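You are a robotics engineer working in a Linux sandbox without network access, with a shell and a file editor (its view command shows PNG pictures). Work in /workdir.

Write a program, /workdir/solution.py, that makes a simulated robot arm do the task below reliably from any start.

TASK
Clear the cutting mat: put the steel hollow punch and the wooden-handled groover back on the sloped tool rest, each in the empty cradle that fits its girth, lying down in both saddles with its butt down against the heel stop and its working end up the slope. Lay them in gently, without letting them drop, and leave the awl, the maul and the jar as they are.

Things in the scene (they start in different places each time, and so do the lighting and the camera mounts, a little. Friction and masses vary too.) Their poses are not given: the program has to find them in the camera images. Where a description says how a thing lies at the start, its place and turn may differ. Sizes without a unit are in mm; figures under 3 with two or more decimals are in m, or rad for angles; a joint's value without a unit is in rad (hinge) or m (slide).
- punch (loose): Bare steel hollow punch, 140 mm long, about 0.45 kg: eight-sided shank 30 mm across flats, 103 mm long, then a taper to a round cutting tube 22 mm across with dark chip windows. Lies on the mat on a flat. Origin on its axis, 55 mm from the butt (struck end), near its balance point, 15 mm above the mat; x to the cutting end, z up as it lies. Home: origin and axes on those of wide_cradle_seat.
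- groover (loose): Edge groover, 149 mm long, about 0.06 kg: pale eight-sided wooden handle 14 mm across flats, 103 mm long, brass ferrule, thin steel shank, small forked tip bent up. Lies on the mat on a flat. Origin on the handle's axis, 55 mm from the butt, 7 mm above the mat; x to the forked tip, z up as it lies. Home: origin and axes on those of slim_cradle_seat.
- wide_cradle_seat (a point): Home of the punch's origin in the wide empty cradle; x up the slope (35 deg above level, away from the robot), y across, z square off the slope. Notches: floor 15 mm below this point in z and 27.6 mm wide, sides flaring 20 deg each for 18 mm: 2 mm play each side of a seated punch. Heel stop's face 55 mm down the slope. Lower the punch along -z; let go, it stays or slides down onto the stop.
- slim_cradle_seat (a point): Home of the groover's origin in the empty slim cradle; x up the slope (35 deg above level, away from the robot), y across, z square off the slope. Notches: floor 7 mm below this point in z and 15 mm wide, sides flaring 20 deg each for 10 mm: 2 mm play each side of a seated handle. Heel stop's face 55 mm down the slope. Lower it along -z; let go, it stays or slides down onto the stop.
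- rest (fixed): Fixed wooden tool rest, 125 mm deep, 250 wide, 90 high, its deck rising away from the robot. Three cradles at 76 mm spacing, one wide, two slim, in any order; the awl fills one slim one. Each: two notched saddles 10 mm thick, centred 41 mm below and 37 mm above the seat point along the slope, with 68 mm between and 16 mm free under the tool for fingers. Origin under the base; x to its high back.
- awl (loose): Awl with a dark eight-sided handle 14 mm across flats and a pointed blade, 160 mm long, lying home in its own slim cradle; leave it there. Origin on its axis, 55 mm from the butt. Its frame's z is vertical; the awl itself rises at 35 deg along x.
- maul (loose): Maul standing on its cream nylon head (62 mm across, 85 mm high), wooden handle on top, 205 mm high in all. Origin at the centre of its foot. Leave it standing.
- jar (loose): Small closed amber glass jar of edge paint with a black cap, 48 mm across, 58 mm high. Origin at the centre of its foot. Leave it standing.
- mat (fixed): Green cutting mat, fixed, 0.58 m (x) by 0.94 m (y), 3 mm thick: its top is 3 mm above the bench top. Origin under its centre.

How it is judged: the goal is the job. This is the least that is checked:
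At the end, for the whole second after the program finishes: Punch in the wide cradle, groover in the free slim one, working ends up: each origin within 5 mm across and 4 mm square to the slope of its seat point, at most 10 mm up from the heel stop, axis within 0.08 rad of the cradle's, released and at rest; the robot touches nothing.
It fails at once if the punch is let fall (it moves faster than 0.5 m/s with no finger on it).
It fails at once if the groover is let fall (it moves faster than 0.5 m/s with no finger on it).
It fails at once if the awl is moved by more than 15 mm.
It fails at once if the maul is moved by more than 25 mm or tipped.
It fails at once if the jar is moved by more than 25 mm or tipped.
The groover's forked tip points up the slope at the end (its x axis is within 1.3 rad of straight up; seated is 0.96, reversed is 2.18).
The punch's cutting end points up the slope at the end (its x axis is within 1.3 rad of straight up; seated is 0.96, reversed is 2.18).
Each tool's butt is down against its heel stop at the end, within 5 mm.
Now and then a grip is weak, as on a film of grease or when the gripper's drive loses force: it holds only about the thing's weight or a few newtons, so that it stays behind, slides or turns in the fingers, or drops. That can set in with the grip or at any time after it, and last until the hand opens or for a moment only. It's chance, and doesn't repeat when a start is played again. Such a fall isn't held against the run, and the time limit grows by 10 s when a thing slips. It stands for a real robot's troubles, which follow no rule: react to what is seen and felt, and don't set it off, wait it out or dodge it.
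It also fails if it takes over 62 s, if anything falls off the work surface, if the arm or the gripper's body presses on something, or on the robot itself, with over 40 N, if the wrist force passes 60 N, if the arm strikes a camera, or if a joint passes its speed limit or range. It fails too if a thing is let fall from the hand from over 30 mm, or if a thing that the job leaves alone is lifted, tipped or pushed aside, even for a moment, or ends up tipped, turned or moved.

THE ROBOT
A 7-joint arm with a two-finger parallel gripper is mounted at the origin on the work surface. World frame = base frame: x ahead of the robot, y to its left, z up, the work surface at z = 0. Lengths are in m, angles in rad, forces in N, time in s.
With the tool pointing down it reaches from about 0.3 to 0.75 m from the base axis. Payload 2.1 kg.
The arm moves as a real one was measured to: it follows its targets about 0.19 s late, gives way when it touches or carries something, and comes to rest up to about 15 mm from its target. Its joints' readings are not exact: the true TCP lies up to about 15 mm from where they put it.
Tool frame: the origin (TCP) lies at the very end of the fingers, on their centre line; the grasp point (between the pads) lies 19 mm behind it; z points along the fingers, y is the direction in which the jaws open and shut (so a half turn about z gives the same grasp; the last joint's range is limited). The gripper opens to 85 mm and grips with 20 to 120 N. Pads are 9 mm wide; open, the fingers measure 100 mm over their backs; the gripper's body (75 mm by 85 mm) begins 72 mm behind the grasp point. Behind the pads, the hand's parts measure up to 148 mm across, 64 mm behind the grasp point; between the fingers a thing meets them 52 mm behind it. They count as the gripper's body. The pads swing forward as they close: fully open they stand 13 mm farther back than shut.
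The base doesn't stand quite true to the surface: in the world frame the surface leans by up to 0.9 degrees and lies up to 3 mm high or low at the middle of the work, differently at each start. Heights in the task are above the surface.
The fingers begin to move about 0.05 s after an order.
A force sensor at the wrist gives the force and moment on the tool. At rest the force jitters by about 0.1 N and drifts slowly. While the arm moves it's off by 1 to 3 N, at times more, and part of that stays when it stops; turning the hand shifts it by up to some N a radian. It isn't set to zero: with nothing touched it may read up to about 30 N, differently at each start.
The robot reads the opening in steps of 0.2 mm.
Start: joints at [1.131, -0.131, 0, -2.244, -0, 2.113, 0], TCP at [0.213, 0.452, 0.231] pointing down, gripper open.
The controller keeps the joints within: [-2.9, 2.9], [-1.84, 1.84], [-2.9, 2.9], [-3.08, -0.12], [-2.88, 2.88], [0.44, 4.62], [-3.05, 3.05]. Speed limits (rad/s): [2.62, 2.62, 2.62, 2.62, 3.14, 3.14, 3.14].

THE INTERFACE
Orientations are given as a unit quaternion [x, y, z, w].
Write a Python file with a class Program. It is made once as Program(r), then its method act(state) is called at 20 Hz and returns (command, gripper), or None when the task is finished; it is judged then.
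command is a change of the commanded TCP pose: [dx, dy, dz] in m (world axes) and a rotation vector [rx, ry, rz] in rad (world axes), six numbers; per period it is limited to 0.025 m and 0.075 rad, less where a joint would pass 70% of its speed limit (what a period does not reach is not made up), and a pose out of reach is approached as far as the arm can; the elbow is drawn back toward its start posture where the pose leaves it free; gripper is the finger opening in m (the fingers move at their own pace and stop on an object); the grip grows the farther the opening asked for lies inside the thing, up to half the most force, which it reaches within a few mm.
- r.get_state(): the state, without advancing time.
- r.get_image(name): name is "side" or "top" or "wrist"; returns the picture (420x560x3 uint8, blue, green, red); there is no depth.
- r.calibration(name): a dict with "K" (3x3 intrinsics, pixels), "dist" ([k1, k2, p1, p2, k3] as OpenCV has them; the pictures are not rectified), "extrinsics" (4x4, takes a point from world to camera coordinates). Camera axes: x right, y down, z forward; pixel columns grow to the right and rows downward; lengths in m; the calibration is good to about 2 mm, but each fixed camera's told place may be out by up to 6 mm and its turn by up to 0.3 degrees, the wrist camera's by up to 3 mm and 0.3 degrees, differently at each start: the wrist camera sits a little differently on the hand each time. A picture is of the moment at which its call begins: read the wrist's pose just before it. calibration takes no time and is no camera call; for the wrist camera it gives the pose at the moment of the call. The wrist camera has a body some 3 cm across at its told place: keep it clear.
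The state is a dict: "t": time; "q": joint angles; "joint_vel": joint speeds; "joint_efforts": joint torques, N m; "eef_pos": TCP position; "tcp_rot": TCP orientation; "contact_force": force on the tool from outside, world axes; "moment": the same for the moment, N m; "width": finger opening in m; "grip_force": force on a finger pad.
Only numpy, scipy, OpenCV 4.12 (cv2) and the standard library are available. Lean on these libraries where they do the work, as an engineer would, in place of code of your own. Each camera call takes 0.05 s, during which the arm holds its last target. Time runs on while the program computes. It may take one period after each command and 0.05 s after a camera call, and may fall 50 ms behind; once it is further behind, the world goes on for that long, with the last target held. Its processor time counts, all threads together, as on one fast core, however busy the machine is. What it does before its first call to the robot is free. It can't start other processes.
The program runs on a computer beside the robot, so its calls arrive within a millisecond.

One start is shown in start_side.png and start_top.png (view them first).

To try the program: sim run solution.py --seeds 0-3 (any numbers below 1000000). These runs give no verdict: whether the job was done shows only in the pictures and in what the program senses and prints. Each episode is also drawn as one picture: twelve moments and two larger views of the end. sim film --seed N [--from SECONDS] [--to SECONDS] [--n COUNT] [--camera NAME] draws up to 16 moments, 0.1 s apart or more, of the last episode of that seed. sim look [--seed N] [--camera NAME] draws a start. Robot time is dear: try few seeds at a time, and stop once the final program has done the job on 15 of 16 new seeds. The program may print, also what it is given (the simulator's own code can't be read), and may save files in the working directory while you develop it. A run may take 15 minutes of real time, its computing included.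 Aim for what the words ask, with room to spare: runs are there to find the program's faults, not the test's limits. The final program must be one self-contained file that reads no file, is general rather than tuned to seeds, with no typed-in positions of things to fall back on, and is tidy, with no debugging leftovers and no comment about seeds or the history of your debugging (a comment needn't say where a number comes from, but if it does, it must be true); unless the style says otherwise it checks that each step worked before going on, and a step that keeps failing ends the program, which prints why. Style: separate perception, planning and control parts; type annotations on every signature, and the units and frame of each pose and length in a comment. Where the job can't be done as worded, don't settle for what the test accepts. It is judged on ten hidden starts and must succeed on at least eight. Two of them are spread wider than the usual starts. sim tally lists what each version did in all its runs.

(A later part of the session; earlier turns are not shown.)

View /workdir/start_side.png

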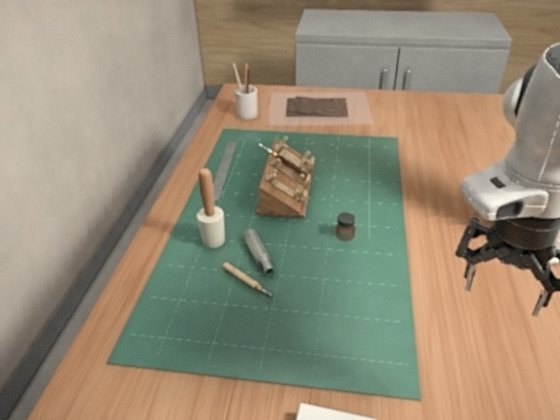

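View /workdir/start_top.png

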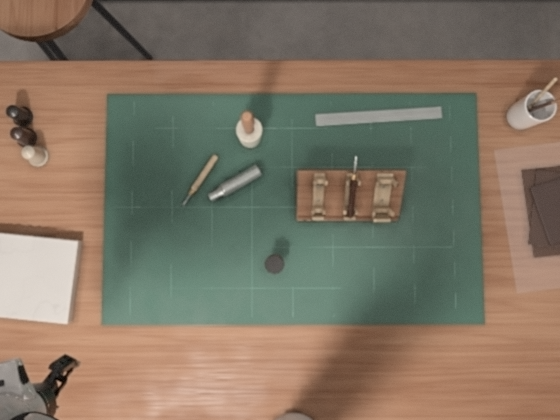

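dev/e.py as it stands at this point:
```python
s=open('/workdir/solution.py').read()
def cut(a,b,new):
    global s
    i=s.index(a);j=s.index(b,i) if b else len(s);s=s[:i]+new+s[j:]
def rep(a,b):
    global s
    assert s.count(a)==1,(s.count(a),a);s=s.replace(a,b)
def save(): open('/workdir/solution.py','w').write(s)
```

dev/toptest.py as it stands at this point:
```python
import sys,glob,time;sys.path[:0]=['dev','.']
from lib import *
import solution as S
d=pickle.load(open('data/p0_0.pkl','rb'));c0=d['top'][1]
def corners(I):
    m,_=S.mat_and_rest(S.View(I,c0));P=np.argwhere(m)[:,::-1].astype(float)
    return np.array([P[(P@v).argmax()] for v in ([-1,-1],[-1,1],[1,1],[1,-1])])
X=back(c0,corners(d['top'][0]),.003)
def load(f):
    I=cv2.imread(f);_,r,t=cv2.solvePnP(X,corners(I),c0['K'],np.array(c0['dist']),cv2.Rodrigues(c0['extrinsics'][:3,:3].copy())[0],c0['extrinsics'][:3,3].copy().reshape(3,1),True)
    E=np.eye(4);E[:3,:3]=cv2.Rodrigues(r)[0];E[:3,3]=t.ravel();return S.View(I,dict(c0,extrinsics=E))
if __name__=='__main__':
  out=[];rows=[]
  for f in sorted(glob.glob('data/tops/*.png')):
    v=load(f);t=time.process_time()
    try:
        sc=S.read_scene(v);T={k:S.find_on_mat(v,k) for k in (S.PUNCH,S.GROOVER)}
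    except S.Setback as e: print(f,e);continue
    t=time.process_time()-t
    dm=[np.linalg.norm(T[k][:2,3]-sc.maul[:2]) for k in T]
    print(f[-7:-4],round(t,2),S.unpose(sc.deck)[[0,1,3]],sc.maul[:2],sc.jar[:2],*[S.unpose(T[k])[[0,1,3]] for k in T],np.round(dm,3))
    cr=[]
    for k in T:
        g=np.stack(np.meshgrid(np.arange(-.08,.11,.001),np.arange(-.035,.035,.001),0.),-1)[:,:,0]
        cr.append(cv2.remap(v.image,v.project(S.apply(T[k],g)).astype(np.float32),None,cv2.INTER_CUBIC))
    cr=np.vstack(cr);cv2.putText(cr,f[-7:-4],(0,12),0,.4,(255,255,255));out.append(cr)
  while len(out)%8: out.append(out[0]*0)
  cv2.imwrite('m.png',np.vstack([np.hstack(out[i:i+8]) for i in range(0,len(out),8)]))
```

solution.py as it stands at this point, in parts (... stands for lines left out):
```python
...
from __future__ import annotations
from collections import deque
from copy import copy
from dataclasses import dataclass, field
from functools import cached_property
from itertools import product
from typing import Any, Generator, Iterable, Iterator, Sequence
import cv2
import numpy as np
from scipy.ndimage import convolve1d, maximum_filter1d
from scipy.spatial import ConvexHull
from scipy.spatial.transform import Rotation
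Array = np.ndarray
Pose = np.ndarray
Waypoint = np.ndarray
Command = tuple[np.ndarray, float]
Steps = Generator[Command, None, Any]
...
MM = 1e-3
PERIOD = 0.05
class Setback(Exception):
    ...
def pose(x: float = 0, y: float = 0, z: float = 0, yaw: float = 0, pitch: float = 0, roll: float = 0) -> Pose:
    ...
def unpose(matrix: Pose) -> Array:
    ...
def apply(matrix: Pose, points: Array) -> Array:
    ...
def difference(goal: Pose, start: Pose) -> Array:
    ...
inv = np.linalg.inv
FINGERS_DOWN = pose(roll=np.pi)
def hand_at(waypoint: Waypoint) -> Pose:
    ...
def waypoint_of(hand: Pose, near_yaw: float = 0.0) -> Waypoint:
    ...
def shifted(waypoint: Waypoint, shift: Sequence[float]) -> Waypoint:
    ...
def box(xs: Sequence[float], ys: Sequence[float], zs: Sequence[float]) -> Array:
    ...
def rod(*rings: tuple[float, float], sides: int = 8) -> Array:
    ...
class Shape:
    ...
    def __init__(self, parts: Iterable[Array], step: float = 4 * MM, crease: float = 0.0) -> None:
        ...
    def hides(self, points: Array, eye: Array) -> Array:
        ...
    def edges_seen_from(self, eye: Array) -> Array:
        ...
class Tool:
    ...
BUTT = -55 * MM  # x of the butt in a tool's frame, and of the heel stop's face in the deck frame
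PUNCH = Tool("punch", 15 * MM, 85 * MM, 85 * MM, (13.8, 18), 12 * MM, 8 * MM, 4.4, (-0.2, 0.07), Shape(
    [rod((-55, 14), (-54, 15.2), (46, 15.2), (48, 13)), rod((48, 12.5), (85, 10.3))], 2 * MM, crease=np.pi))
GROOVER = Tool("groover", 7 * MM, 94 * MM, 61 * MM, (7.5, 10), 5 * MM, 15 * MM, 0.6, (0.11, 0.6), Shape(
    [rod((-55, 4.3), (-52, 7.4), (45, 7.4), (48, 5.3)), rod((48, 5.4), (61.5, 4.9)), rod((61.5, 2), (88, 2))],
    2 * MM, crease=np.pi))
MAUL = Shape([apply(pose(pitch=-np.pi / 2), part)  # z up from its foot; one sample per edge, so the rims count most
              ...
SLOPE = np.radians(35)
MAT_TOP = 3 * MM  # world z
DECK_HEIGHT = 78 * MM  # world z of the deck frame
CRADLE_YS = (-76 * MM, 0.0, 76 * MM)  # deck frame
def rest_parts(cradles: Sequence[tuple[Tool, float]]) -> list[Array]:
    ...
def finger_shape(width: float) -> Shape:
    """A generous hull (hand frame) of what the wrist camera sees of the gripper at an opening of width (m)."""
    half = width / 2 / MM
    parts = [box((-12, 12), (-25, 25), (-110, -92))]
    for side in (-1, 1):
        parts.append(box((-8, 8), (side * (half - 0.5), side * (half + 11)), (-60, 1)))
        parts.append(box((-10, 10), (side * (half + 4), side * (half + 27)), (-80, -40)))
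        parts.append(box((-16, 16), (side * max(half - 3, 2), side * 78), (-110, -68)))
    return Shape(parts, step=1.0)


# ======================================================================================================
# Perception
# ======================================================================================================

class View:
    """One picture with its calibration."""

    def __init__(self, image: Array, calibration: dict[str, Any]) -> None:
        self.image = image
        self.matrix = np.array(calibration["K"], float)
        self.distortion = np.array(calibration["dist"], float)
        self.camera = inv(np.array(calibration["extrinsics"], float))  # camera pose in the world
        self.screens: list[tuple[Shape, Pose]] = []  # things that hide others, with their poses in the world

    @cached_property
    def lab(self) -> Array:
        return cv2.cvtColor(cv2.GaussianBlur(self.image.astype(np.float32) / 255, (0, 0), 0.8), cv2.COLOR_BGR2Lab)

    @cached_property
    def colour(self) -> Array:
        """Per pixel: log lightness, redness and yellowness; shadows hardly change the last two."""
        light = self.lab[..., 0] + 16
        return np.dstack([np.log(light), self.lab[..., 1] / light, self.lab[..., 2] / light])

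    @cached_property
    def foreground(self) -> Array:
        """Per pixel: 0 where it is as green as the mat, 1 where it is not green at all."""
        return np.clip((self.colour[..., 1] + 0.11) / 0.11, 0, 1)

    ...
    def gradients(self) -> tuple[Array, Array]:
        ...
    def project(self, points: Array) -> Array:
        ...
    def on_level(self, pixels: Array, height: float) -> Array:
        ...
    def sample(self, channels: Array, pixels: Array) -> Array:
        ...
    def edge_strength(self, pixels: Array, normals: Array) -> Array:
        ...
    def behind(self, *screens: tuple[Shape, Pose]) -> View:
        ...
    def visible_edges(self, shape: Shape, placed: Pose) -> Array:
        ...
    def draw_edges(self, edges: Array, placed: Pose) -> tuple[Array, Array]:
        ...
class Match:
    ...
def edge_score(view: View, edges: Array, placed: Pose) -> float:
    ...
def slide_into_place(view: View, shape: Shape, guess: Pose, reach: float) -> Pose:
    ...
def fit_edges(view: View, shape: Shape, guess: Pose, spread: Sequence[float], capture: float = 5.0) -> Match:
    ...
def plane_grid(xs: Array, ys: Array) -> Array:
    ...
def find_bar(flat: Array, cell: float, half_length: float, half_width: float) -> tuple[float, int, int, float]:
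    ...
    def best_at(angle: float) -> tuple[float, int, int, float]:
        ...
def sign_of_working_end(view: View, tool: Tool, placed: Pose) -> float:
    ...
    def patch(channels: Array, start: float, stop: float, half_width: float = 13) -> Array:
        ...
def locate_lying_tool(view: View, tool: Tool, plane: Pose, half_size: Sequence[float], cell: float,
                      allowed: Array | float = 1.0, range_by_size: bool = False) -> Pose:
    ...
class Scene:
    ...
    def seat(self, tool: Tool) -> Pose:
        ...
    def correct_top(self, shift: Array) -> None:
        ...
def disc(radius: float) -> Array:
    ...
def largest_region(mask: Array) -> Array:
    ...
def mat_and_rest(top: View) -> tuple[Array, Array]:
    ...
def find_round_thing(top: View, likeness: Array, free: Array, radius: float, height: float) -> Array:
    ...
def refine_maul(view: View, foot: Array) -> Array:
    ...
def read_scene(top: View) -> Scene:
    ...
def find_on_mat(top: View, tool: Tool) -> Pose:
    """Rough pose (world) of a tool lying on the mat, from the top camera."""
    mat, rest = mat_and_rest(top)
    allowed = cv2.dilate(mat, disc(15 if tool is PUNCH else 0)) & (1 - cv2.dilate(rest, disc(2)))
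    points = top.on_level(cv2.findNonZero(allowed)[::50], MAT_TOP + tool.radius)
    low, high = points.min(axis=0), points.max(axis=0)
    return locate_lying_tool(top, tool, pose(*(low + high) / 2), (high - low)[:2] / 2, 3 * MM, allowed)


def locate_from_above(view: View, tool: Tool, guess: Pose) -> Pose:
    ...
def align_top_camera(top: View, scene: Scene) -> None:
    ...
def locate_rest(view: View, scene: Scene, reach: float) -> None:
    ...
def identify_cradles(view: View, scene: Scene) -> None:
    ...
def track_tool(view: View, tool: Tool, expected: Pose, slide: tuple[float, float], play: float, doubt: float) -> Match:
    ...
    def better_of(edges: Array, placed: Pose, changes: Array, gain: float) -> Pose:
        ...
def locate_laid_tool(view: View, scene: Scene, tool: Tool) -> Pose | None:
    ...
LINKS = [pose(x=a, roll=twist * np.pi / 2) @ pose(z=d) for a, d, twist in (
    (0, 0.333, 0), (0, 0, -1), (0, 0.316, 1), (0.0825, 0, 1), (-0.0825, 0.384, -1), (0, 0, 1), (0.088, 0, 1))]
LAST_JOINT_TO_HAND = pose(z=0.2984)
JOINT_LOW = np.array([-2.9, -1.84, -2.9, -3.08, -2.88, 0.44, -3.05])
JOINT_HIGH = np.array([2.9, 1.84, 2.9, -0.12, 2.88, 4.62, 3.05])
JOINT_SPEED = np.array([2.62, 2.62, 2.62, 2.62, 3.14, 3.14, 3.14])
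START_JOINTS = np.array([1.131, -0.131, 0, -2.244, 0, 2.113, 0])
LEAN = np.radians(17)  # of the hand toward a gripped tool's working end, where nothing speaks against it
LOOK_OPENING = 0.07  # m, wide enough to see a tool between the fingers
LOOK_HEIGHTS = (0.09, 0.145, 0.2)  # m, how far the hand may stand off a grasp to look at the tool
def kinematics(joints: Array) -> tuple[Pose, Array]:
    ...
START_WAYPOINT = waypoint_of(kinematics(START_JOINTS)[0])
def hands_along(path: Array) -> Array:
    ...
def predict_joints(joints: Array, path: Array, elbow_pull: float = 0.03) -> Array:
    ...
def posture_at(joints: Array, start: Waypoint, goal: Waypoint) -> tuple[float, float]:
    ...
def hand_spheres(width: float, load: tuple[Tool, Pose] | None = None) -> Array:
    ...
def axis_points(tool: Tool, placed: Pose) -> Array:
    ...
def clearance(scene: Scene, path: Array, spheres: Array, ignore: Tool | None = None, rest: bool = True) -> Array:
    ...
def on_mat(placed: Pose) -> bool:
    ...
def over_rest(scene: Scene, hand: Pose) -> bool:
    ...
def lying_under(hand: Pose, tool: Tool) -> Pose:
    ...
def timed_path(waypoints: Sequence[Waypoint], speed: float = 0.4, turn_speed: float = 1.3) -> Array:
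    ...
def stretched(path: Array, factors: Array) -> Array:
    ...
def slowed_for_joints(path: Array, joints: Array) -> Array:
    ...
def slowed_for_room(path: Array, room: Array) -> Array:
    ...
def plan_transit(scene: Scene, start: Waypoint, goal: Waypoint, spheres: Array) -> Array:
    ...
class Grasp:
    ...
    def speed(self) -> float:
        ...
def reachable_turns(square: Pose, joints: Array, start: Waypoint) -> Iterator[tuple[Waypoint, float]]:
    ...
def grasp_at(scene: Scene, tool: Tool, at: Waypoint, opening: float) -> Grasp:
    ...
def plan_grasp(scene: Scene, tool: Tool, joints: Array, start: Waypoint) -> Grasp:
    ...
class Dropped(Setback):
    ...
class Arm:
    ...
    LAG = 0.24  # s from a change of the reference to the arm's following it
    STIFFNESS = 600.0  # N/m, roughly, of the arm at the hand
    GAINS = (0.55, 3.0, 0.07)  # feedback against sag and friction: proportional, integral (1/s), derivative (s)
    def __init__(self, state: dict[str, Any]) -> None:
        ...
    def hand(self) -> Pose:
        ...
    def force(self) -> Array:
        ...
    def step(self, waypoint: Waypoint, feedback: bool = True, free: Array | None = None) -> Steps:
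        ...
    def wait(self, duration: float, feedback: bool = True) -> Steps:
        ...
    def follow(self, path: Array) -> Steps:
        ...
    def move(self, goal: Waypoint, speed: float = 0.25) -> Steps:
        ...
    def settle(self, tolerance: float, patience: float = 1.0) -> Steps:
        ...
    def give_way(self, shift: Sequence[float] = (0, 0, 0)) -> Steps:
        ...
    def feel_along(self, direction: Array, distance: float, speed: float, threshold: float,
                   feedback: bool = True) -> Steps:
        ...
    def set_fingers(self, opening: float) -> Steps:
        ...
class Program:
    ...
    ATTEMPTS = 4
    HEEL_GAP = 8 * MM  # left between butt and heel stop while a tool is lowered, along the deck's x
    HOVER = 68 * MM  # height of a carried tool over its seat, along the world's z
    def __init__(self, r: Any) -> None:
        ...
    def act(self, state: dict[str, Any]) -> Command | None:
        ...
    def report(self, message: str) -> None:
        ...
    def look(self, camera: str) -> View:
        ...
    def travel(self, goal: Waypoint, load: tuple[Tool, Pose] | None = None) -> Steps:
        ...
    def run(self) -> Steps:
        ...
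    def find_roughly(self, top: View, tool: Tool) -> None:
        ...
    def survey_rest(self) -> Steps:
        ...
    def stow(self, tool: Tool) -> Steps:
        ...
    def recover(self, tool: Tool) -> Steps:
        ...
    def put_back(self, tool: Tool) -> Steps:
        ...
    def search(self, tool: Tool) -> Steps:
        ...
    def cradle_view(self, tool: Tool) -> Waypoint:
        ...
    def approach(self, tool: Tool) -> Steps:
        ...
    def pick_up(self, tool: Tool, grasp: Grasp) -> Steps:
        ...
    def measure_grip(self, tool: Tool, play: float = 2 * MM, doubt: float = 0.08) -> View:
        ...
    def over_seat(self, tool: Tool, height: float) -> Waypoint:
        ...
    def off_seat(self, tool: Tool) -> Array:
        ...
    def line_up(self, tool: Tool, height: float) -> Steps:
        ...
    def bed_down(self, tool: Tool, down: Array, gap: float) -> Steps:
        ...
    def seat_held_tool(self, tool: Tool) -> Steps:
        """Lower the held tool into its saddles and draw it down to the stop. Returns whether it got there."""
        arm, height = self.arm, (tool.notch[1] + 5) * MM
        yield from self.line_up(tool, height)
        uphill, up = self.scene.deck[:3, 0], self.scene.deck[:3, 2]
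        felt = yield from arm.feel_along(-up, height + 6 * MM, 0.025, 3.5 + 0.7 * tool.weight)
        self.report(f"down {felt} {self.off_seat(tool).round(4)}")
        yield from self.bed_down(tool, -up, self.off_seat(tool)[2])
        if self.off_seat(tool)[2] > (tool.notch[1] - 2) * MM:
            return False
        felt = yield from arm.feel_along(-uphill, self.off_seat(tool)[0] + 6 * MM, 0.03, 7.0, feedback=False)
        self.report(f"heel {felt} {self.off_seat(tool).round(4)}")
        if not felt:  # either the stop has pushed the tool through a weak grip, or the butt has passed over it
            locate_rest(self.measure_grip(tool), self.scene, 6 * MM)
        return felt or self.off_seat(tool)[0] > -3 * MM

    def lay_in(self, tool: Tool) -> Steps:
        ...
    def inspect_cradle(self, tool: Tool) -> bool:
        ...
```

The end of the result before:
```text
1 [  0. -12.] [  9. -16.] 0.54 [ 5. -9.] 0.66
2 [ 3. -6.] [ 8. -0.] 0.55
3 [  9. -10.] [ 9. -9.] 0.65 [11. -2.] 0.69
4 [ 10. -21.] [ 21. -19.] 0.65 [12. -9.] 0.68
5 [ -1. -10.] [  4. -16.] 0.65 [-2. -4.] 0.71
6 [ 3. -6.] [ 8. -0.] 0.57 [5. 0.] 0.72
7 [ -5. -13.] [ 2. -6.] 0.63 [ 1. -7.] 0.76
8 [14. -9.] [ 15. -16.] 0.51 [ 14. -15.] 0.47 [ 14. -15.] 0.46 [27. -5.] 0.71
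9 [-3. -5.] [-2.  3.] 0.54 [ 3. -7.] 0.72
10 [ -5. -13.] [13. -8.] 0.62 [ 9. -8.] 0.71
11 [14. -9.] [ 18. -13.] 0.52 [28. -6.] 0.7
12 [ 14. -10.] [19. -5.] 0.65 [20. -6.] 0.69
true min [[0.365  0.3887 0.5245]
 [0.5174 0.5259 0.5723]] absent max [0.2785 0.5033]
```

```bash
cd /workdir; cat > dev/ed.py <<'E'
from e import *
cut('''        """Per pixel: 0 where it is as green''','''    @cached_property
    def gradients''','''        """Per pixel: 0 where it is as green as the mat round it, which glare pales, 1 where it is not green at all."""
        red, size = self.colour[..., 1], round(0.07 * self.matrix[0, 0] / self.camera[2, 3])
        mat = cv2.morphologyEx(cv2.blur(red, (7, 7)), cv2.MORPH_OPEN, np.ones((size, size), np.uint8))
        return np.clip(1 - red / np.clip(mat + 0.01, -0.11, -0.03), 0, 1)

''')
save()
E
python3 dev/ed.py; cat > dev/margin.py <<'E'
import sys;sys.path[:0]=['dev','.']
from toptest import *
sc_=[];fb=S.find_bar
def f(*a): r=fb(*a);sc_.append(r[0]);return r
S.find_bar=f
R=[];fl=[]
for p in sorted(glob.glob('data/tops/*.png')):
    v=load(p);sc_.clear();T=[S.find_on_mat(v,k) for k in (S.PUNCH,S.GROOVER)]
    I=v.image.copy()
    for t in T: a,b=v.project(S.apply(t,np.array([[-.06,0,0],[.095,0,0]]))).astype(int);cv2.line(I,tuple(map(int,a)),tuple(map(int,b)),(90,115,75),16)
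    v2=S.View(I,dict(K=v.matrix,dist=v.distortion,extrinsics=S.inv(v.camera)))
    for k in (S.PUNCH,S.GROOVER):
        try: X=S.find_on_mat(v2,k);fl.append((p[-7:-4],k.name,round(sc_[-1],2),X[:2,3].round(2)))
        except S.Setback: pass
    R.append(list(sc_))
R=np.array(R);print('true min',np.sort(R[:,:2],0)[:3].T,'absent max',R[:,2:].max(0));print(fl)
E
python3 dev/margin.py; python3 dev/toptest.py | grep -v "\[ *0\.[34][0-9]* *-\?0\.0[0-9]* *\]"
```

```text
true min [[0.3887 0.5245 0.5788]
 [0.5174 0.5259 0.5723]] absent max [0.2785 0.4546]
[('117', 'groover', 0.45, array([0.35, 0.47])), ('125', 'groover', 0.36, array([0.5 , 0.47]))]
```

```bash
cd /workdir; cat > dev/ed.py <<'E'
from e import *
import e,re
rep("    allowed = cv2.dilate(mat, disc(15 if tool is PUNCH else 0)) & (1 - cv2.dilate(rest, disc(2)))","""    area = cv2.dilate(mat, disc(15)) if tool is PUNCH else cv2.erode(mat, disc(2))  # the bench is groover-coloured
    allowed = area & (1 - cv2.dilate(rest, disc(2)))""")
e.s=re.sub(r'\n *self\.report\(f"(touched|grip|align|eased|down|heel|seated) [^\n]*','',e.s)
rep("        felt = yield from arm.feel_along(-up, height","        yield from arm.feel_along(-up, height")
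save()
E
python3 dev/ed.py; python3 dev/margin.py; sed -n '/^# Planning/,$p' solution.py; awk 'length>120{print FNR": "length}' solution.py
```

```text
true min [[0.3887 0.5245 0.5788]
 [0.5289 0.5355 0.5823]] absent max [0.2785 0.4761]
[('117', 'groover', 0.48, array([0.46, 0.47]))]
# Planning
# ======================================================================================================

LINKS = [pose(x=a, roll=twist * np.pi / 2) @ pose(z=d) for a, d, twist in (
    (0, 0.333, 0), (0, 0, -1), (0, 0.316, 1), (0.0825, 0, 1), (-0.0825, 0.384, -1), (0, 0, 1), (0.088, 0, 1))]
LAST_JOINT_TO_HAND = pose(z=0.2984)
JOINT_LOW = np.array([-2.9, -1.84, -2.9, -3.08, -2.88, 0.44, -3.05])
JOINT_HIGH = np.array([2.9, 1.84, 2.9, -0.12, 2.88, 4.62, 3.05])
JOINT_SPEED = np.array([2.62, 2.62, 2.62, 2.62, 3.14, 3.14, 3.14])
START_JOINTS = np.array([1.131, -0.131, 0, -2.244, 0, 2.113, 0])
LEAN = np.radians(17)  # of the hand toward a gripped tool's working end, where nothing speaks against it
LOOK_OPENING = 0.07  # m, wide enough to see a tool between the fingers
LOOK_HEIGHTS = (0.09, 0.145, 0.2)  # m, how far the hand may stand off a grasp to look at the tool


def kinematics(joints: Array) -> tuple[Pose, Array]:
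    """The hand's pose in the world and its 6 x 7 Jacobian (world axes)."""
    frame, frames = np.eye(4), []
    for link, c, s in zip(LINKS, np.cos(joints), np.sin(joints)):
        frame = frame @ link @ np.array([[c, -s, 0, 0], [s, c, 0, 0], [0, 0, 1, 0], [0, 0, 0, 1]])
        frames.append(frame)
    hand, stack = frame @ LAST_JOINT_TO_HAND, np.array(frames)
    return hand, np.vstack([np.cross(stack[:, :3, 2], hand[:3, 3] - stack[:, :3, 3]).T, stack[:, :3, 2].T])


START_WAYPOINT = waypoint_of(kinematics(START_JOINTS)[0])


def hands_along(path: Array) -> Array:
    """The hand's poses in the world, n x 4 x 4, at n waypoints."""
    hands = np.tile(np.eye(4), (len(path), 1, 1))
    hands[:, :3, :3], hands[:, :3, 3] = Rotation.from_euler("ZYX", path[:, 3:]).as_matrix(), path[:, :3]
    return hands @ FINGERS_DOWN


def predict_joints(joints: Array, path: Array, elbow_pull: float = 0.03) -> Array:
    """Joint angles, n x 7, with which the robot's controller would roughly follow n close waypoints.

    At each waypoint the elbow is drawn back toward its start posture by the share elbow_pull.
    """
    result = []
    for goal in hands_along(path):
        hand, jacobian = kinematics(joints)
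        pull = elbow_pull * (START_JOINTS - joints) * (0, 1, 1, 1, 1, 1, 0)
        wanted = difference(goal, hand) - jacobian @ pull
        joints = joints + pull + jacobian.T @ np.linalg.solve(jacobian @ jacobian.T + 1e-4 * np.eye(6), wanted)
        result.append(joints)
    return np.array(result)


def posture_at(joints: Array, start: Waypoint, goal: Waypoint) -> tuple[float, float]:
    """After a straight move: the least margin to a joint limit (rad; negative if out of reach) and the
    Jacobian's least singular value."""
    count = 3 + int(max(np.abs(goal - start)[3:].max() / 0.15, np.abs(goal - start)[:3].max() / 0.04))
    path = np.vstack([np.linspace(start, goal, count), np.tile(goal, (7, 1))])
    dwelling = predict_joints(joints, path, 0.08)[count:]
    hand, jacobian = kinematics(dwelling[-1])
    if np.linalg.norm(hand[:3, 3] - goal[:3]) > 3 * MM:
        return -1.0, 0.0
    return np.minimum(dwelling - JOINT_LOW, JOINT_HIGH - dwelling).min(), np.linalg.svd(jacobian, compute_uv=False)[-1]


def hand_spheres(width: float, load: tuple[Tool, Pose] | None = None) -> Array:
    """Spheres [x, y, z, radius] (m, hand frame) round the hand, opened to width (m), its camera, the arm's
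    last link and a held tool with its pose in the hand frame."""
    half = width / 2 / MM
    spheres = [(0, 0, -128, 43), (0, 0, -165, 43), (0, 0, -205, 48), (0, 0, -255, 58), (55, 55, -222, 32),
               (-83, 10, -171, 26), (-55, 5, -175, 22)]
    finger = [(0, half + 4, -6, 6), (0, half + 5, -28, 8), (0, half + 12, -50, 13), (0, half + 19, -63, 11)]
    knuckle, elbow = np.array([0, half + 23, -72 - half / 4, 9]), np.array([0, 56 + half / 5, -106 - half / 2, 10])
    finger += [link + (x, 0, 0, 0) for link in np.linspace(knuckle, elbow, 4) for x in (-7, 7)]
    spheres = np.vstack([spheres, finger, np.array(finger) * (1, -1, 1, 1)]) * MM
    if load is not None:
        tool, held = load
        spheres = np.vstack([spheres, np.c_[axis_points(tool, held), np.full(8, tool.radius)]])
    return spheres


def axis_points(tool: Tool, placed: Pose) -> Array:
    """Eight points (m) along the tool's axis, in the frame in which its pose is given."""
    return apply(placed, np.linspace((BUTT, 0, 0), (tool.tip, 0, 0), 8))


def clearance(scene: Scene, path: Array, spheres: Array, ignore: Tool | None = None, rest: bool = True) -> Array:
    """Least distance (m) from the spheres (hand frame) to the things in the scene, at each waypoint of a path."""
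    hands = hands_along(path)
    centres = np.einsum("nij,kj->nki", hands[:, :3, :3], spheres[:, :3]) + hands[:, None, :3, 3]
    posts = [(x, y, radius, z + height) for (x, y, z), radius, height in
             ((scene.maul, 0.031, 0.087), (scene.maul, 0.015, 0.207), (scene.jar, 0.025, 0.06))]
    for tool, placed in scene.tools.items():
        if tool is not ignore:
            posts += [(x, y, tool.radius, z + tool.radius) for x, y, z in axis_points(tool, placed)]
    posts = np.array(posts)  # upright cylinders: x, y, radius, top (m, world)
    beside = np.linalg.norm(centres[:, :, None, :2] - posts[:, :2], axis=-1) - posts[:, 2]
    above = centres[:, :, None, 2] - posts[:, 3]
    distance = np.where((beside > 0) & (above > 0), np.hypot(beside, above), np.maximum(beside, above)).min(axis=2)
    if rest:
        sloped, level = (apply(inv(frame), centres) for frame in (scene.deck, scene.deck @ pose(pitch=SLOPE)))
        outside = [sloped[..., 2] - 0.018, np.abs(level[..., 1]) - 0.125, -level[..., 0] - 0.06, level[..., 0] - 0.085,
                   level[..., 2] - 0.07]
        distance = np.minimum(distance, np.max(outside, axis=0))
    return (distance - spheres[:, 3]).min(axis=1)


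def on_mat(placed: Pose) -> bool:
    """Whether a tool at this pose (world) lies on the mat rather than on the rest."""
    return placed[2, 3] < 0.05


def over_rest(scene: Scene, hand: Pose) -> bool:
    """Whether the hand, at this pose (world), is over the rest."""
    x, y, _ = apply(inv(scene.deck @ pose(pitch=SLOPE)), hand[:3, 3])
    return -0.09 < x < 0.1 and abs(y) < 0.14


def lying_under(hand: Pose, tool: Tool) -> Pose:
    """Pose (world) of the tool if it lay on the mat under the hand (pose in the world), along its x."""
    x, y, _, yaw, _, _ = waypoint_of(hand)
    return pose(x, y, MAT_TOP + tool.radius, yaw)


def timed_path(waypoints: Sequence[Waypoint], speed: float = 0.4, turn_speed: float = 1.3) -> Array:
    """One waypoint per period along straight legs with rounded corners; speeds in m/s and rad/s."""
    legs = np.diff(waypoints, axis=0)
    durations = np.maximum(np.linalg.norm(legs[:, :3], axis=1) / speed, np.linalg.norm(legs[:, 3:], axis=1) / turn_speed)
    times = np.r_[0, np.cumsum(durations + 1e-6)]
    ticks = np.arange(-3, np.ceil(times[-1] / PERIOD) + 4) * PERIOD
    path = np.column_stack([np.interp(ticks, times, column) for column in np.transpose(waypoints)])
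    return convolve1d(path, np.array([1, 2, 3, 3, 3, 2, 1]) / 15, axis=0, mode="nearest")


def stretched(path: Array, factors: Array) -> Array:
    """A timed path that takes longer, near each of its waypoints, by that waypoint's factor."""
    factors = convolve1d(maximum_filter1d(factors, 3), np.ones(3) / 3, mode="nearest")
    times = np.r_[0, np.cumsum(factors[1:])]
    return np.column_stack([np.interp(np.arange(np.ceil(times[-1] - 1e-6) + 1), times, column) for column in path.T])


def slowed_for_joints(path: Array, joints: Array) -> Array:
    """A timed path slowed wherever a joint, starting at the given angles, would pass 55% of its speed limit."""
    steps = np.abs(np.diff(predict_joints(joints, np.vstack([path[:1], path])), axis=0))
    return stretched(path, np.clip((steps / (0.55 * JOINT_SPEED * PERIOD)).max(axis=1), 1, 5))


def slowed_for_room(path: Array, room: Array) -> Array:
    """A timed path slowed where its clearance (m) is small, since the arm tracks better when slow."""
    return stretched(path, np.interp(room, (0.008, 0.025), (2.7, 1)))


def plan_transit(scene: Scene, start: Waypoint, goal: Waypoint, spheres: Array) -> Array:
    """The quickest of several routes that keeps the spheres (hand frame) clear of everything."""
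    routes = [[start, goal]]
    for rise, inward, turned in product((0, 0.04, 0.09, 0.17), (0, 0.08, 0.16), (0.5, 0, 1)):
        height = max(start[2], goal[2]) + rise
        middle = np.r_[(start[:2] + goal[:2]) / 2, height, start[3:] + turned * (goal[3:] - start[3:])]
        radius = np.linalg.norm(middle[:2])
        middle[:2] *= max(radius - inward, 0.38) / radius
        routes.append([start, middle, goal])
        if turned == 0.5:
            routes.append([start, np.r_[start[:2], height, start[3:]], middle, np.r_[goal[:2], height, goal[3:]], goal])
    at_start, at_goal = clearance(scene, np.array([start, goal]), spheres)
    rated = []
    for path in sorted(map(timed_path, routes), key=len):
        room = clearance(scene, path, spheres)
        from_start, from_goal = (np.linalg.norm((path - end) * (1, 1, 1, 0.1, 0.1, 0.1), axis=1) for end in (start, goal))
        wanted = np.minimum(np.minimum(at_start + 0.15 * from_start, at_goal + 0.15 * from_goal) - 3 * MM, 0.035)
        rated.append(((room - wanted).min(), slowed_for_room(path, room)))
        if rated[-1][0] >= 0:
            break
    spare, path = max(rated, key=lambda entry: entry[0])
    if spare < -0.01:
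        raise Setback("there is no clear route")
    return path


@dataclass
class Grasp:
    at: Waypoint  # where the fingers close
    look: Waypoint  # where the hand looks at the tool from, and lifts it to
    over: Waypoint  # from where it goes straight in
    up: Array  # unit direction (world) from at to over
    opening: float  # m, of the fingers on the way down
    room: float  # m, least clearance on the way down

    @property
    def speed(self) -> float:
        """m/s, for the way down and up: slow where there is little room."""
        return float(np.interp(self.room, (0.01, 0.022), (0.06, 0.16)))


def reachable_turns(square: Pose, joints: Array, start: Waypoint) -> Iterator[tuple[Waypoint, float]]:
    """The ways, each with a cost, to turn the hand to a pose (world) from the arm's present state.

    Where the last joint's range does not reach round, the hand stops a little short, with the jaws askew.
    """
    bearing = np.arctan2(square[1, 3], square[0, 3])
    for yaw in {waypoint_of(square, bearing + way_round)[3] for way_round in (-0.35, 0.35)}:
        for skew in (0, 0.04, 0.08, 0.13):
            at = waypoint_of(square, yaw) - (0, 0, 0, skew * np.sign(yaw - bearing), 0, 0)
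            margin, dexterity = posture_at(joints, start, at)
            if margin > 0.04:
                yield at, 8 * skew + 15 * max(0.07 - dexterity, 0) + max(0.2 - margin, 0) + 0.3 * abs(at[3] - start[3])
            if margin > 0.04 or dexterity == 0:
                break


def grasp_at(scene: Scene, tool: Tool, at: Waypoint, opening: float) -> Grasp:
    """Complete a grasp of the tool at a waypoint, with an opening (m), by its look pose and its clearance.

    The look pose stands forward, so that the whole tool is in sight, and aside or higher if it needs more room.
    It needs most while the places of things come from the top camera alone.
    """
    lying_on_mat, hand = on_mat(scene.tools[tool]), hand_at(at)
    along, side = scene.tools[tool][:3, 0], -hand[:3, 1]
    up = np.cross(along, side) / np.linalg.norm(np.cross(along, side))
    forward = -0.1 * (hand[:3, 2] @ along) * along
    looks = np.array([shifted(at, forward + height * (up + aside * side))
                      for height in LOOK_HEIGHTS for aside in (0, -0.28, 0.28)])
    look_room = np.minimum(clearance(scene, looks, hand_spheres(LOOK_OPENING), tool, lying_on_mat),
                           0.04 if tool in scene.rough else 0.022)
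    look, over = looks[look_room.argmax()], shifted(at, 0.04 * up)
    way_down = np.vstack([np.linspace(look, over, 4), np.linspace(over, at, 4)])
    room = clearance(scene, way_down, hand_spheres(opening), tool, lying_on_mat).min()
    return Grasp(at, look, over, up, opening, min(look_room.max(), room))


def plan_grasp(scene: Scene, tool: Tool, joints: Array, start: Waypoint) -> Grasp:
    """A grasp across the tool, near its balance point, given the arm's present state.

    The hand leans toward the working end by about half the slope: then it is tilted only moderately both on
    the mat and on the rest, away from the wrist's singularity, and its camera looks squarely at the tool.
    Near other things it leans more or less, tips away from them, grips off centre or opens less.
    """
    placed = scene.tools[tool]
    options = []
    for lean in LEAN + np.radians((0, -6, 7, -12, 14, -19, 20)):
        square = placed @ pose(z=-tool.grip_depth, pitch=lean) @ FINGERS_DOWN
        laid = waypoint_of(scene.seat(tool) @ inv(placed) @ square)
        lean_cost = abs(lean - LEAN) + 15 * max(0.07 - posture_at(START_JOINTS, START_WAYPOINT, laid)[1], 0)
        for turned, turn_cost in reachable_turns(square, joints, start):
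            for offset, play, roll in product((0, -1, 1), (12 * MM, 8 * MM), (0, -0.12, 0.12, -0.24, 0.24)):
                cost = lean_cost + turn_cost + 0.15 * abs(offset) + 30 * (12 * MM - play) + 2 * abs(roll)
                if all(cost < known for known, _ in options):
                    hand = placed @ pose(x=offset * tool.grip_range, roll=roll) @ inv(placed) @ hand_at(turned)
                    grasp = grasp_at(scene, tool, waypoint_of(hand, turned[3]), 2 * (tool.radius + play))
                    if grasp.room > 0:
                        options.append((cost + 50 * max(0.022 - grasp.room, 0), grasp))
    if not options:
        raise Setback(f"the hand cannot get at the {tool.name}")
    return min(options, key=lambda option: option[0])[1]


# ======================================================================================================
# Control
# ======================================================================================================

class Dropped(Setback):
    """The fingers have lost the tool."""


class Arm:
    """Motions as generators that yield one command per period."""

    LAG = 0.24  # s from a change of the reference to the arm's following it
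    STIFFNESS = 600.0  # N/m, roughly, of the arm at the hand
    GAINS = (0.55, 3.0, 0.07)  # feedback against sag and friction: proportional, integral (1/s), derivative (s)

    def __init__(self, state: dict[str, Any]) -> None:
        self.state = state
        self.reference = waypoint_of(self.hand)  # where the hand should be
        self.opening = state["width"]  # m, as asked of the gripper
        self.holding: Tool | None = None
< truncated lines 276-353 >
...er it met that force.

        The arm is soft, so the reference is left ahead of the hand, which keeps up a light pressure.
        """
        start, origin, readings = self.reference, self.hand[:3, 3], [self.force]
        for travel in np.arange(speed * PERIOD, distance + 0.03, speed * PERIOD):
            yield from self.step(shifted(start, travel * direction), feedback, free=direction)
            readings.append(self.force)
            against = (np.mean(readings[:3], axis=0) - readings[-2:]) @ direction
            if against.min() > threshold or (self.hand[:3, 3] - origin) @ direction > distance:
                yield from self.step(self.reference - np.r_[0.15 * speed * direction, 0, 0, 0], feedback=False)
                return against.min() > threshold
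        return False

    def set_fingers(self, opening: float) -> Steps:
        """Ask for an opening (m) and wait until the fingers have stopped."""
        self.opening = opening
        yield from self.wait(0.15, feedback=False)
        for _ in range(20):
            before = self.state["width"]
            yield from self.wait(PERIOD, feedback=False)
            if abs(self.state["width"] - before) < 0.3 * MM:
                return


class Program:
    """Sequences the job, checks each step and retries it when it did not work."""

    ATTEMPTS = 4
    HEEL_GAP = 8 * MM  # left between butt and heel stop while a tool is lowered, along the deck's x
    HOVER = 68 * MM  # height of a carried tool over its seat, along the world's z

    def __init__(self, r: Any) -> None:
        self.robot = r
        self.arm = Arm(r.get_state())
        self.home = self.arm.reference
        self.scene: Scene
        self.held: Pose  # the gripped tool's pose in the hand frame
        self.taken_from: tuple[Grasp, Pose]  # how it was gripped on the mat, and its pose there in the world
        self.way_out: Grasp | None = None  # set while the hand is down at a grasp
        self.steps = self.run()

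    def act(self, state: dict[str, Any]) -> Command | None:
        self.arm.state = state
        return next(self.steps, None)

    def report(self, message: str) -> None:
        print(f"{self.arm.state['t']:5.1f} s: {message}")

    def look(self, camera: str) -> View:
        self.arm.state = self.robot.get_state()
        calibration = self.robot.calibration(camera)
        view = View(self.robot.get_image(camera), calibration)
        if camera == "wrist":
            view.screens.append((finger_shape(self.arm.state["width"]), self.arm.hand))
        return view

    def travel(self, goal: Waypoint, load: tuple[Tool, Pose] | None = None) -> Steps:
        """Go to a waypoint round the obstacles, perhaps with a tool and its pose in the hand frame."""
        spheres = hand_spheres(max(self.arm.opening, self.arm.state["width"]), load)
        yield from self.arm.follow(plan_transit(self.scene, self.arm.reference, goal, spheres))

    def run(self) -> Steps:
        try:
            top = self.look("top")
            self.scene = read_scene(top)
            for tool in (PUNCH, GROOVER):
                self.find_roughly(top, tool)
            yield from self.survey_rest()
            align_top_camera(top, self.scene)
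            for tool in (PUNCH, GROOVER):
                yield from self.stow(tool)
            self.report("both tools are in their cradles")
        except Setback as setback:
            self.report(f"giving up: {setback}")

    def find_roughly(self, top: View, tool: Tool) -> None:
        self.scene.tools[tool] = pose(*self.scene.top_error) @ find_on_mat(top, tool)
        self.scene.rough.add(tool)

    def survey_rest(self) -> Steps:
        over = self.scene.deck @ pose(x=0.03, z=0.09, pitch=np.radians(20)) @ FINGERS_DOWN
        yield from self.travel(waypoint_of(over))
        yield from self.arm.settle(0.015)
        identify_cradles(self.look("wrist"), self.scene)

    def stow(self, tool: Tool) -> Steps:
        for _ in range(self.ATTEMPTS):
            try:
                if tool not in self.scene.tools:
                    yield from self.search(tool)
                    if tool in self.scene.seated:
                        return
                grasp = yield from self.approach(tool)
                yield from self.pick_up(tool, grasp)
                yield from self.lay_in(tool)
                if self.inspect_cradle(tool):
                    return
                self.report(f"the {tool.name} is not seated")
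            except Setback as setback:
                self.report(str(setback))
                yield from self.recover(tool)
        raise Setback(f"the {tool.name} is not in its cradle after {self.ATTEMPTS} attempts")

    def recover(self, tool: Tool) -> Steps:
        """Get back to an empty hand that is clear of things."""
        arm = self.arm
        if arm.holding is not None:
            try:
                yield from self.put_back(tool)
            except Dropped as setback:
                self.report(str(setback))
        if self.way_out is not None:
            grasp, self.way_out = self.way_out, None
            yield from arm.set_fingers(grasp.opening)
            yield from arm.follow(timed_path([arm.reference, grasp.over, grasp.look], grasp.speed))
        elif over_rest(self.scene, arm.hand):
            yield from arm.move(shifted(arm.reference, 0.04 * self.scene.deck[:3, 2]))

    def put_back(self, tool: Tool) -> Steps:
        """Lay the held tool down where it was taken from the mat."""
        arm, (grasp, placed) = self.arm, self.taken_from
        if over_rest(self.scene, arm.hand):
            yield from arm.move(shifted(arm.reference, 0.04 * self.scene.deck[:3, 2]))
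        yield from self.travel(grasp.look, (tool, self.held))
        self.way_out, self.scene.tools[tool] = grasp, placed
        yield from arm.move(grasp.over, grasp.speed)
        yield from arm.feel_along(-grasp.up, 0.045, 0.04, 6.0 + tool.weight)
        yield from self.bed_down(tool, -grasp.up, (arm.hand[:3, 3] - grasp.at[:3]) @ grasp.up)
        arm.holding = None
        yield from arm.give_way()

    def search(self, tool: Tool) -> Steps:
        """Find a lost tool: in its cradle if the hand is there, else on the mat, with the arm out of the way."""
        if over_rest(self.scene, self.arm.hand):
            yield from self.travel(self.cradle_view(tool))
            yield from self.arm.settle(0.01)
            if self.inspect_cradle(tool) or tool in self.scene.tools:
                return
        yield from self.travel(self.home)
        self.find_roughly(self.look("top"), tool)

    def cradle_view(self, tool: Tool) -> Waypoint:
        return waypoint_of(self.scene.seat(tool) @ pose(x=0.022, z=0.062, pitch=LEAN) @ FINGERS_DOWN)

    def approach(self, tool: Tool) -> Steps:
        """Bring the hand over the tool and measure it from there. Returns the Grasp."""
        arm, scene = self.arm, self.scene
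        arm.opening = LOOK_OPENING
        grasp = plan_grasp(scene, tool, arm.state["q"], arm.reference)
        if not on_mat(scene.tools[tool]):
            return grasp
        for _ in range(3):
            yield from self.travel(grasp.look)
            yield from arm.settle(0.008)
            view, guess = self.look("wrist"), scene.tools.pop(tool)
            found = locate_from_above(view, tool, guess)
            error = (found - guess)[:3, 3]
            if tool in scene.rough and np.linalg.norm(error) < 0.04:
                scene.correct_top(error)
            scene.rough.discard(tool)
            scene.tools[tool], scene.maul = found, refine_maul(view, scene.maul)
            grasp = plan_grasp(scene, tool, arm.state["q"], arm.reference)
            change = np.abs(grasp.look - arm.reference)
            if change[:3].max() < 0.045 and change[3:].max() < 0.3:
                return grasp
        raise Setback(f"the views of the {tool.name} disagree")

    def pick_up(self, tool: Tool, grasp: Grasp) -> Steps:
        """Grip the tool and lift it. On the mat, the fingertips first feel for the mat's height."""
        arm, placed = self.arm, self.scene.tools[tool]
        arm.opening, self.way_out = grasp.opening, grasp
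        tip_gap = tool.radius - tool.grip_depth
        ready = shifted(grasp.at, (13 * MM - tip_gap) * grasp.up)
        yield from arm.follow(timed_path([arm.reference, grasp.over, ready], grasp.speed))
        yield from arm.settle(3 * MM, 0.6)
        if on_mat(placed):
            if not (yield from arm.feel_along(-grasp.up, 0.028, 0.03, 3.0)):
                raise Setback("the fingers did not find the mat")
            lower_tip = arm.hand[2, 3] - abs(arm.hand[2, 1]) * grasp.opening / 2 + 1.5 * MM
            rise = lower_tip + tool.radius - placed[2, 3]
            if rise > 9 * MM:
                raise Setback("the fingers came down on something")
            placed = pose(z=rise) @ placed
            self.taken_from = grasp, placed
            yield from arm.give_way((tip_gap + 2 * MM) * grasp.up)
        else:
            del self.scene.tools[tool]
            yield from arm.move(grasp.at, 0.04)
            yield from arm.settle(2 * MM, 0.4)
        yield from arm.set_fingers(0.0)
        if abs(arm.state["width"] - 2 * tool.radius) > 7 * MM or arm.state["grip_force"] < 25:
            raise Setback(f"the fingers have no firm hold of the {tool.name}")
        arm.holding = tool
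        x, _, z, _, pitch, _ = unpose(FINGERS_DOWN @ inv(arm.hand) @ placed)
        self.held = FINGERS_DOWN @ pose(x, 0, z, pitch=pitch)  # the jaws centre and square the tool
        lifted = grasp.over + (grasp.look - grasp.over) * 0.035 / (grasp.look - grasp.over)[2]
        yield from arm.follow(timed_path([arm.reference, grasp.over, lifted], grasp.speed))
        yield from arm.settle(0.015, 0.3)
        self.way_out = None
        self.scene.tools.pop(tool, None)
        self.measure_grip(tool, play=7 * MM, doubt=0.0)

    def measure_grip(self, tool: Tool, play: float = 2 * MM, doubt: float = 0.08) -> View:
        """Update the tool's pose in the hand from a new wrist picture, which is returned; see track_tool."""
        view, hand = self.look("wrist"), self.arm.hand
        match = track_tool(view, tool, hand @ self.held, (-20 * MM, 20 * MM), play, doubt)
        self.held = inv(hand) @ match.placed
        if match.score < 0.33 or abs(inv(self.held)[0, 3]) > 0.024:
            raise Setback(f"the {tool.name} has slid or turned in the fingers")
        return view.behind((tool.shape, match.placed))

    def over_seat(self, tool: Tool, height: float) -> Waypoint:
        """Where the hand holds the tool at a height (m, along the deck's z) over its seat."""
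        return waypoint_of(self.scene.seat(tool) @ pose(x=self.HEEL_GAP, z=height) @ inv(self.held))

    def off_seat(self, tool: Tool) -> Array:
        """The held tool's [x, y, z, yaw, pitch, roll] (m, rad) in its seat's frame."""
        return unpose(inv(self.scene.seat(tool)) @ self.arm.hand @ self.held)

    def line_up(self, tool: Tool, height: float) -> Steps:
        """Bring the held tool into line with its cradle, at a height (m, along the deck's z) over the seat."""
        arm = self.arm
        for _ in range(4):
            yield from arm.move(self.over_seat(tool, height), 0.12)
            yield from arm.settle(1.5 * MM, 0.8)
            locate_rest(self.measure_grip(tool), self.scene, 6 * MM)
            x, y, _, yaw, pitch, _ = self.off_seat(tool)
            if abs(y) + 0.04 * abs(yaw) < 2.5 * MM and abs(x - self.HEEL_GAP) < 3 * MM and abs(pitch) < 0.06:
                yield from arm.step(self.over_seat(tool, height))
                return
        raise Setback(f"the {tool.name} does not line up with its cradle")

    def bed_down(self, tool: Tool, down: Array, gap: float) -> Steps:
        """Ease the grip on a tool that has touched down, so that it can turn to lie flat, and follow it along
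        the unit direction down (world) if it should still be a gap (m) short."""
        self.arm.opening = 2 * tool.radius - 1.5 * MM
        yield from self.arm.wait(0.15, feedback=False)
        if gap > 3.5 * MM:
            yield from self.arm.feel_along(down, gap, 0.028, 4.0, feedback=False)

    def seat_held_tool(self, tool: Tool) -> Steps:
        """Lower the held tool into its saddles and draw it down to the stop. Returns whether it got there."""
        arm, height = self.arm, (tool.notch[1] + 5) * MM
        yield from self.line_up(tool, height)
        uphill, up = self.scene.deck[:3, 0], self.scene.deck[:3, 2]
        yield from arm.feel_along(-up, height + 6 * MM, 0.025, 3.5 + 0.7 * tool.weight)
        yield from self.bed_down(tool, -up, self.off_seat(tool)[2])
        if self.off_seat(tool)[2] > (tool.notch[1] - 2) * MM:
            return False
        felt = yield from arm.feel_along(-uphill, self.off_seat(tool)[0] + 6 * MM, 0.03, 7.0, feedback=False)
        if not felt:  # either the stop has pushed the tool through a weak grip, or the butt has passed over it
            locate_rest(self.measure_grip(tool), self.scene, 6 * MM)
        return felt or self.off_seat(tool)[0] > -3 * MM

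    def lay_in(self, tool: Tool) -> Steps:
        """Carry the held tool to its cradle, seat it, let go and back off."""
        arm, scene = self.arm, self.scene
        plumb_above = shifted(self.over_seat(tool, 0.0), (0, 0, self.HOVER))
        yield from self.travel(plumb_above, (tool, self.held))
        yield from arm.settle(0.01, 0.6)
        locate_rest(self.measure_grip(tool), scene, 18 * MM)
        if not (yield from self.seat_held_tool(tool)):
            arm.opening = 0.0
            yield from arm.give_way()
            if not (yield from self.seat_held_tool(tool)):
                arm.opening = 0.0
                raise Setback(f"the {tool.name} does not go down into its cradle")
        uphill, up = scene.deck[:3, 0], scene.deck[:3, 2]
        arm.holding = None
        yield from arm.give_way((0, 0, -tool.weight / arm.STIFFNESS) - 6 * MM * uphill)
        yield from arm.set_fingers(2 * tool.radius + 20 * MM)
        clear = shifted(arm.reference, 0.04 * up)
        yield from arm.follow(timed_path([arm.reference, clear, self.cradle_view(tool)], 0.15))
        arm.opening = LOOK_OPENING
        yield from arm.settle(0.01, 0.5)

    def inspect_cradle(self, tool: Tool) -> bool:
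        """Whether the tool is seated, as seen from over its cradle. If it lies there askew, note where."""
        scene, view = self.scene, self.look("wrist")
        locate_rest(view.behind((tool.shape, scene.seat(tool))), scene, 12 * MM)
        placed = locate_laid_tool(view, scene, tool)
        if placed is None:
            return False
        x, y, _, yaw, _, _ = unpose(inv(scene.seat(tool)) @ placed)
        if abs(x) < 3 * MM and abs(y) < 4 * MM and abs(yaw) < 0.07:
            scene.seated.append(tool)
            return True
        scene.tools[tool] = placed
        return False
722: 121
762: 122
```

```bash
cd /workdir; cat > dev/ed.py <<'E'
from e import *
cut("def lying_under","def timed_path","")
rep("(0, -6, 7, -12, 14, -19, 20)","(0, -6, 7, -12, 14, -19, 20, -28)")
cut("    def survey_rest","    def stow",'''    def survey_rest(self) -> Steps:
        """Look at the whole rest from close by, to measure it and to tell its cradles apart."""
        for along, height in ((0.03, 0.09), (0.05, 0.14), (0.0, 0.18)):  # m, the hand's x and z in the deck frame
            yield from self.travel(waypoint_of(self.scene.deck @ pose(along, 0, height, pitch=0.35) @ FINGERS_DOWN))
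            yield from self.arm.settle(0.015)
            try:
                return identify_cradles(self.look("wrist"), self.scene)
            except Setback as setback:
                self.report(str(setback))
        raise Setback("the rest could not be measured")

''')
rep('''        if over_rest(self.scene, self.arm.hand):
            yield from self.travel(self.cradle_view''','''        if over_rest(self.scene, self.arm.hand):
            self.arm.opening = LOOK_OPENING
            yield from self.travel(self.cradle_view''')
rep('''    durations = np.maximum(np.linalg.norm(legs[:, :3], axis=1) / speed, np.linalg.norm(legs[:, 3:], axis=1) / turn_speed)
''','''    lengths, turns = np.linalg.norm(legs[:, :3], axis=1), np.linalg.norm(legs[:, 3:], axis=1)
    durations = np.maximum(lengths / speed, turns / turn_speed)
''')
rep('''        from_start, from_goal = (np.linalg.norm((path - end) * (1, 1, 1, 0.1, 0.1, 0.1), axis=1) for end in (start, goal))
''','''        from_start, from_goal = (np.linalg.norm((path - end) * as_metres, axis=1) for end in (start, goal))
''')
rep('''    rated = []
    for path in sorted''','''    as_metres = (1, 1, 1, 0.1, 0.1, 0.1)
    rated = []
    for path in sorted''')
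rep('''    """The quickest of several routes that keeps the spheres (hand frame) clear of everything."""''','''    """The quickest of several timed routes that keeps the spheres (hand frame) 35 mm clear of everything,
    or, near an end that has less room, nearly as clear as there."""''')
rep("(0.5, 0, 1)):","(0.5, 0, 1)):  # m, m, share of turn")
rep('''        outside = [sloped''','''        # The rest with what lies on it, as five planes (m): slope, sides, front, back, top.
        outside = [sloped''')
rep("            for offset, play, roll in product(","            # offset: in grip ranges along the tool; play: between finger and tool; roll: rad about the tool's axis\n            for offset, play, roll in product(")
rep("self.reference - np.r_[0.15 * speed * direction, 0, 0, 0]","shifted(self.reference, -0.15 * speed * direction)")
rep('''class Program:''','''# ======================================================================================================
# The job
# ======================================================================================================

class Program:''')
rep("        self.home = self.arm.reference\n","        self.home = self.arm.reference  # waypoint at which the arm leaves the mat in the top camera's sight\n")
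rep('''    def cradle_view(self, tool: Tool) -> Waypoint:
''','''    def cradle_view(self, tool: Tool) -> Waypoint:
        """Where the wrist camera sees all of the tool in its cradle; the offsets are in m, in the seat's frame."""
''')
rep('''    def stow(self, tool: Tool) -> Steps:
''','''    def stow(self, tool: Tool) -> Steps:
        """Bring a tool from wherever it lies into its cradle."""
''')
rep("        tip_gap = tool.radius - tool.grip_depth\n","        tip_gap = tool.radius - tool.grip_depth  # m, of the fingertips over the tool's underside\n")
rep("            rise = lower_tip + tool.radius - placed[2, 3]\n","            rise = lower_tip + tool.radius - placed[2, 3]  # m, world z, of the felt mat over the seen one\n")
rep("(tool.notch[1] + 5) * MM\n","(tool.notch[1] + 5) * MM  # along the deck's z, just clear of the saddles\n")
rep('''            scene.seated.append(tool)
''','''            scene.seated.append(tool)
            self.report(f"the {tool.name} is seated, {x / MM:.1f} mm from the stop and {y / MM:.1f} mm off centre")
''')
save()
E
python3 dev/ed.py; awk 'length>120{print FNR": "length}' solution.py; python3 - <<'E'
import sys;sys.path[:0]=['dev','.']
from toptest import *
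v=load('data/tops/top_117.png');m,r=S.mat_and_rest(v);cv2.imwrite('a.png',np.hstack([v.image,v.image*m[...,None],np.dstack([(v.colour[...,1]<-.02)*255]*3).astype(np.uint8)]))
rng=np.random.default_rng(0);bad=0;N=0
for i in range(250):
    sc=S.Scene(S.pose(rng.uniform(.49,.66),rng.uniform(-.26,-.12),.078,rng.uniform(-.4,.4),-S.SLOPE),np.array([.85,.2,0]),np.array([.3,-.3,0]));k=(S.PUNCH,S.GROOVER)[i%2];sc.cradle_y={k:rng.choice([-.076,0,.076])}
    x,y=rng.uniform(.34,.72),rng.uniform(.08,.43)
    if np.hypot(x,y)>.76: continue
    sc.tools[k]=S.pose(x,y,.003+k.radius,rng.uniform(-3.14,3.14));N+=1
    w=S.waypoint_of(sc.deck@S.pose(x=.03,z=.09,pitch=.35)@S.FINGERS_DOWN);q=S.predict_joints(S.START_JOINTS,S.timed_path([S.START_WAYPOINT,w]))[-1]
    try:
        g=S.plan_grasp(sc,k,q,w);p=S.plan_transit(sc,w,g.look,S.hand_spheres(.07));Q=S.predict_joints(q,np.vstack([p]+[g.look]*15+[np.linspace(g.look,g.at,20)]+[g.at]*30))
        T=sc.tools.pop(k);held=S.inv(S.hand_at(g.at))@T;w=S.waypoint_of(sc.seat(k)@S.pose(.04,0,.055)@S.inv(held));p2=S.plan_transit(sc,g.look,w,S.hand_spheres(.03,(k,held)));Q=np.vstack([Q,S.predict_joints(Q[-1],np.vstack([np.linspace(g.at,g.look,15),p2]))])
        mg=np.minimum(Q-S.JOINT_LOW,S.JOINT_HIGH-Q).min(0)
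        if mg.min()<.03: print('margin',mg.argmin()+1,mg.min().round(2),S.unpose(T)[[0,1,3]],g.at)
    except S.Setback as e: print(e,x,y)
print(N)
E
```

View /workdir/a.png

```text
margin 4 -0.08 [ 0.3884  0.1057 -2.6984] [ 0.3884  0.1057  0.006  -2.6984  0.4189 -0.    ]
margin 7 -0.07 [ 0.5855  0.294  -2.6771] [ 0.5855  0.294   0.005  -2.6771  0.4189 -0.    ]
margin 7 -0.07 [ 0.4373  0.1054 -3.0276] [ 0.4373  0.1054  0.006  -3.0276  0.4189 -0.    ]
margin 4 -0.04 [ 0.3453  0.1191 -2.1276] [ 0.3453  0.1191  0.006  -2.1276  0.4189 -0.    ]
margin 7 -0.12 [ 0.6014  0.3456 -2.6666] [ 0.6014  0.3456  0.006  -2.6666  0.2967 -0.    ]
margin 7 -0.17 [ 0.4409  0.4097 -2.4375] [ 0.4409  0.4097  0.005  -2.4375  0.2967 -0.    ]
margin 4 -1.39 [0.6845 0.0847 0.6513] [ 0.6965  0.0938  0.005   0.6513  0.2967 -0.    ]
margin 7 -0.35 [ 0.5856  0.3419 -2.8239] [ 0.5856  0.3419  0.006  -2.8239  0.5411 -0.    ]
margin 7 -0.14 [ 0.4147  0.1745 -2.8736] [ 0.4147  0.1745  0.005  -2.8736  0.4189 -0.    ]
margin 4 -0.05 [ 0.3717  0.1327 -2.3555] [ 0.3717  0.1327  0.006  -2.3555  0.4189 -0.    ]
margin 4 -1.88 [ 0.6716  0.1776 -0.5884] [ 0.6716  0.1776  0.006  -0.5884  0.4189 -0.    ]
margin 7 -0.98 [ 0.394   0.1477 -3.0446] [ 0.394   0.1477  0.005  -3.0446  0.4189 -0.    ]
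margin 4 0.01 [0.3756 0.1473 3.0351] [ 0.3756  0.1473  0.005   3.0351  0.4189 -0.    ]
margin 7 -0.06 [ 0.3431  0.4234 -2.2024] [ 0.3431  0.4234  0.006  -2.2024  0.2967  0.    ]
239
```

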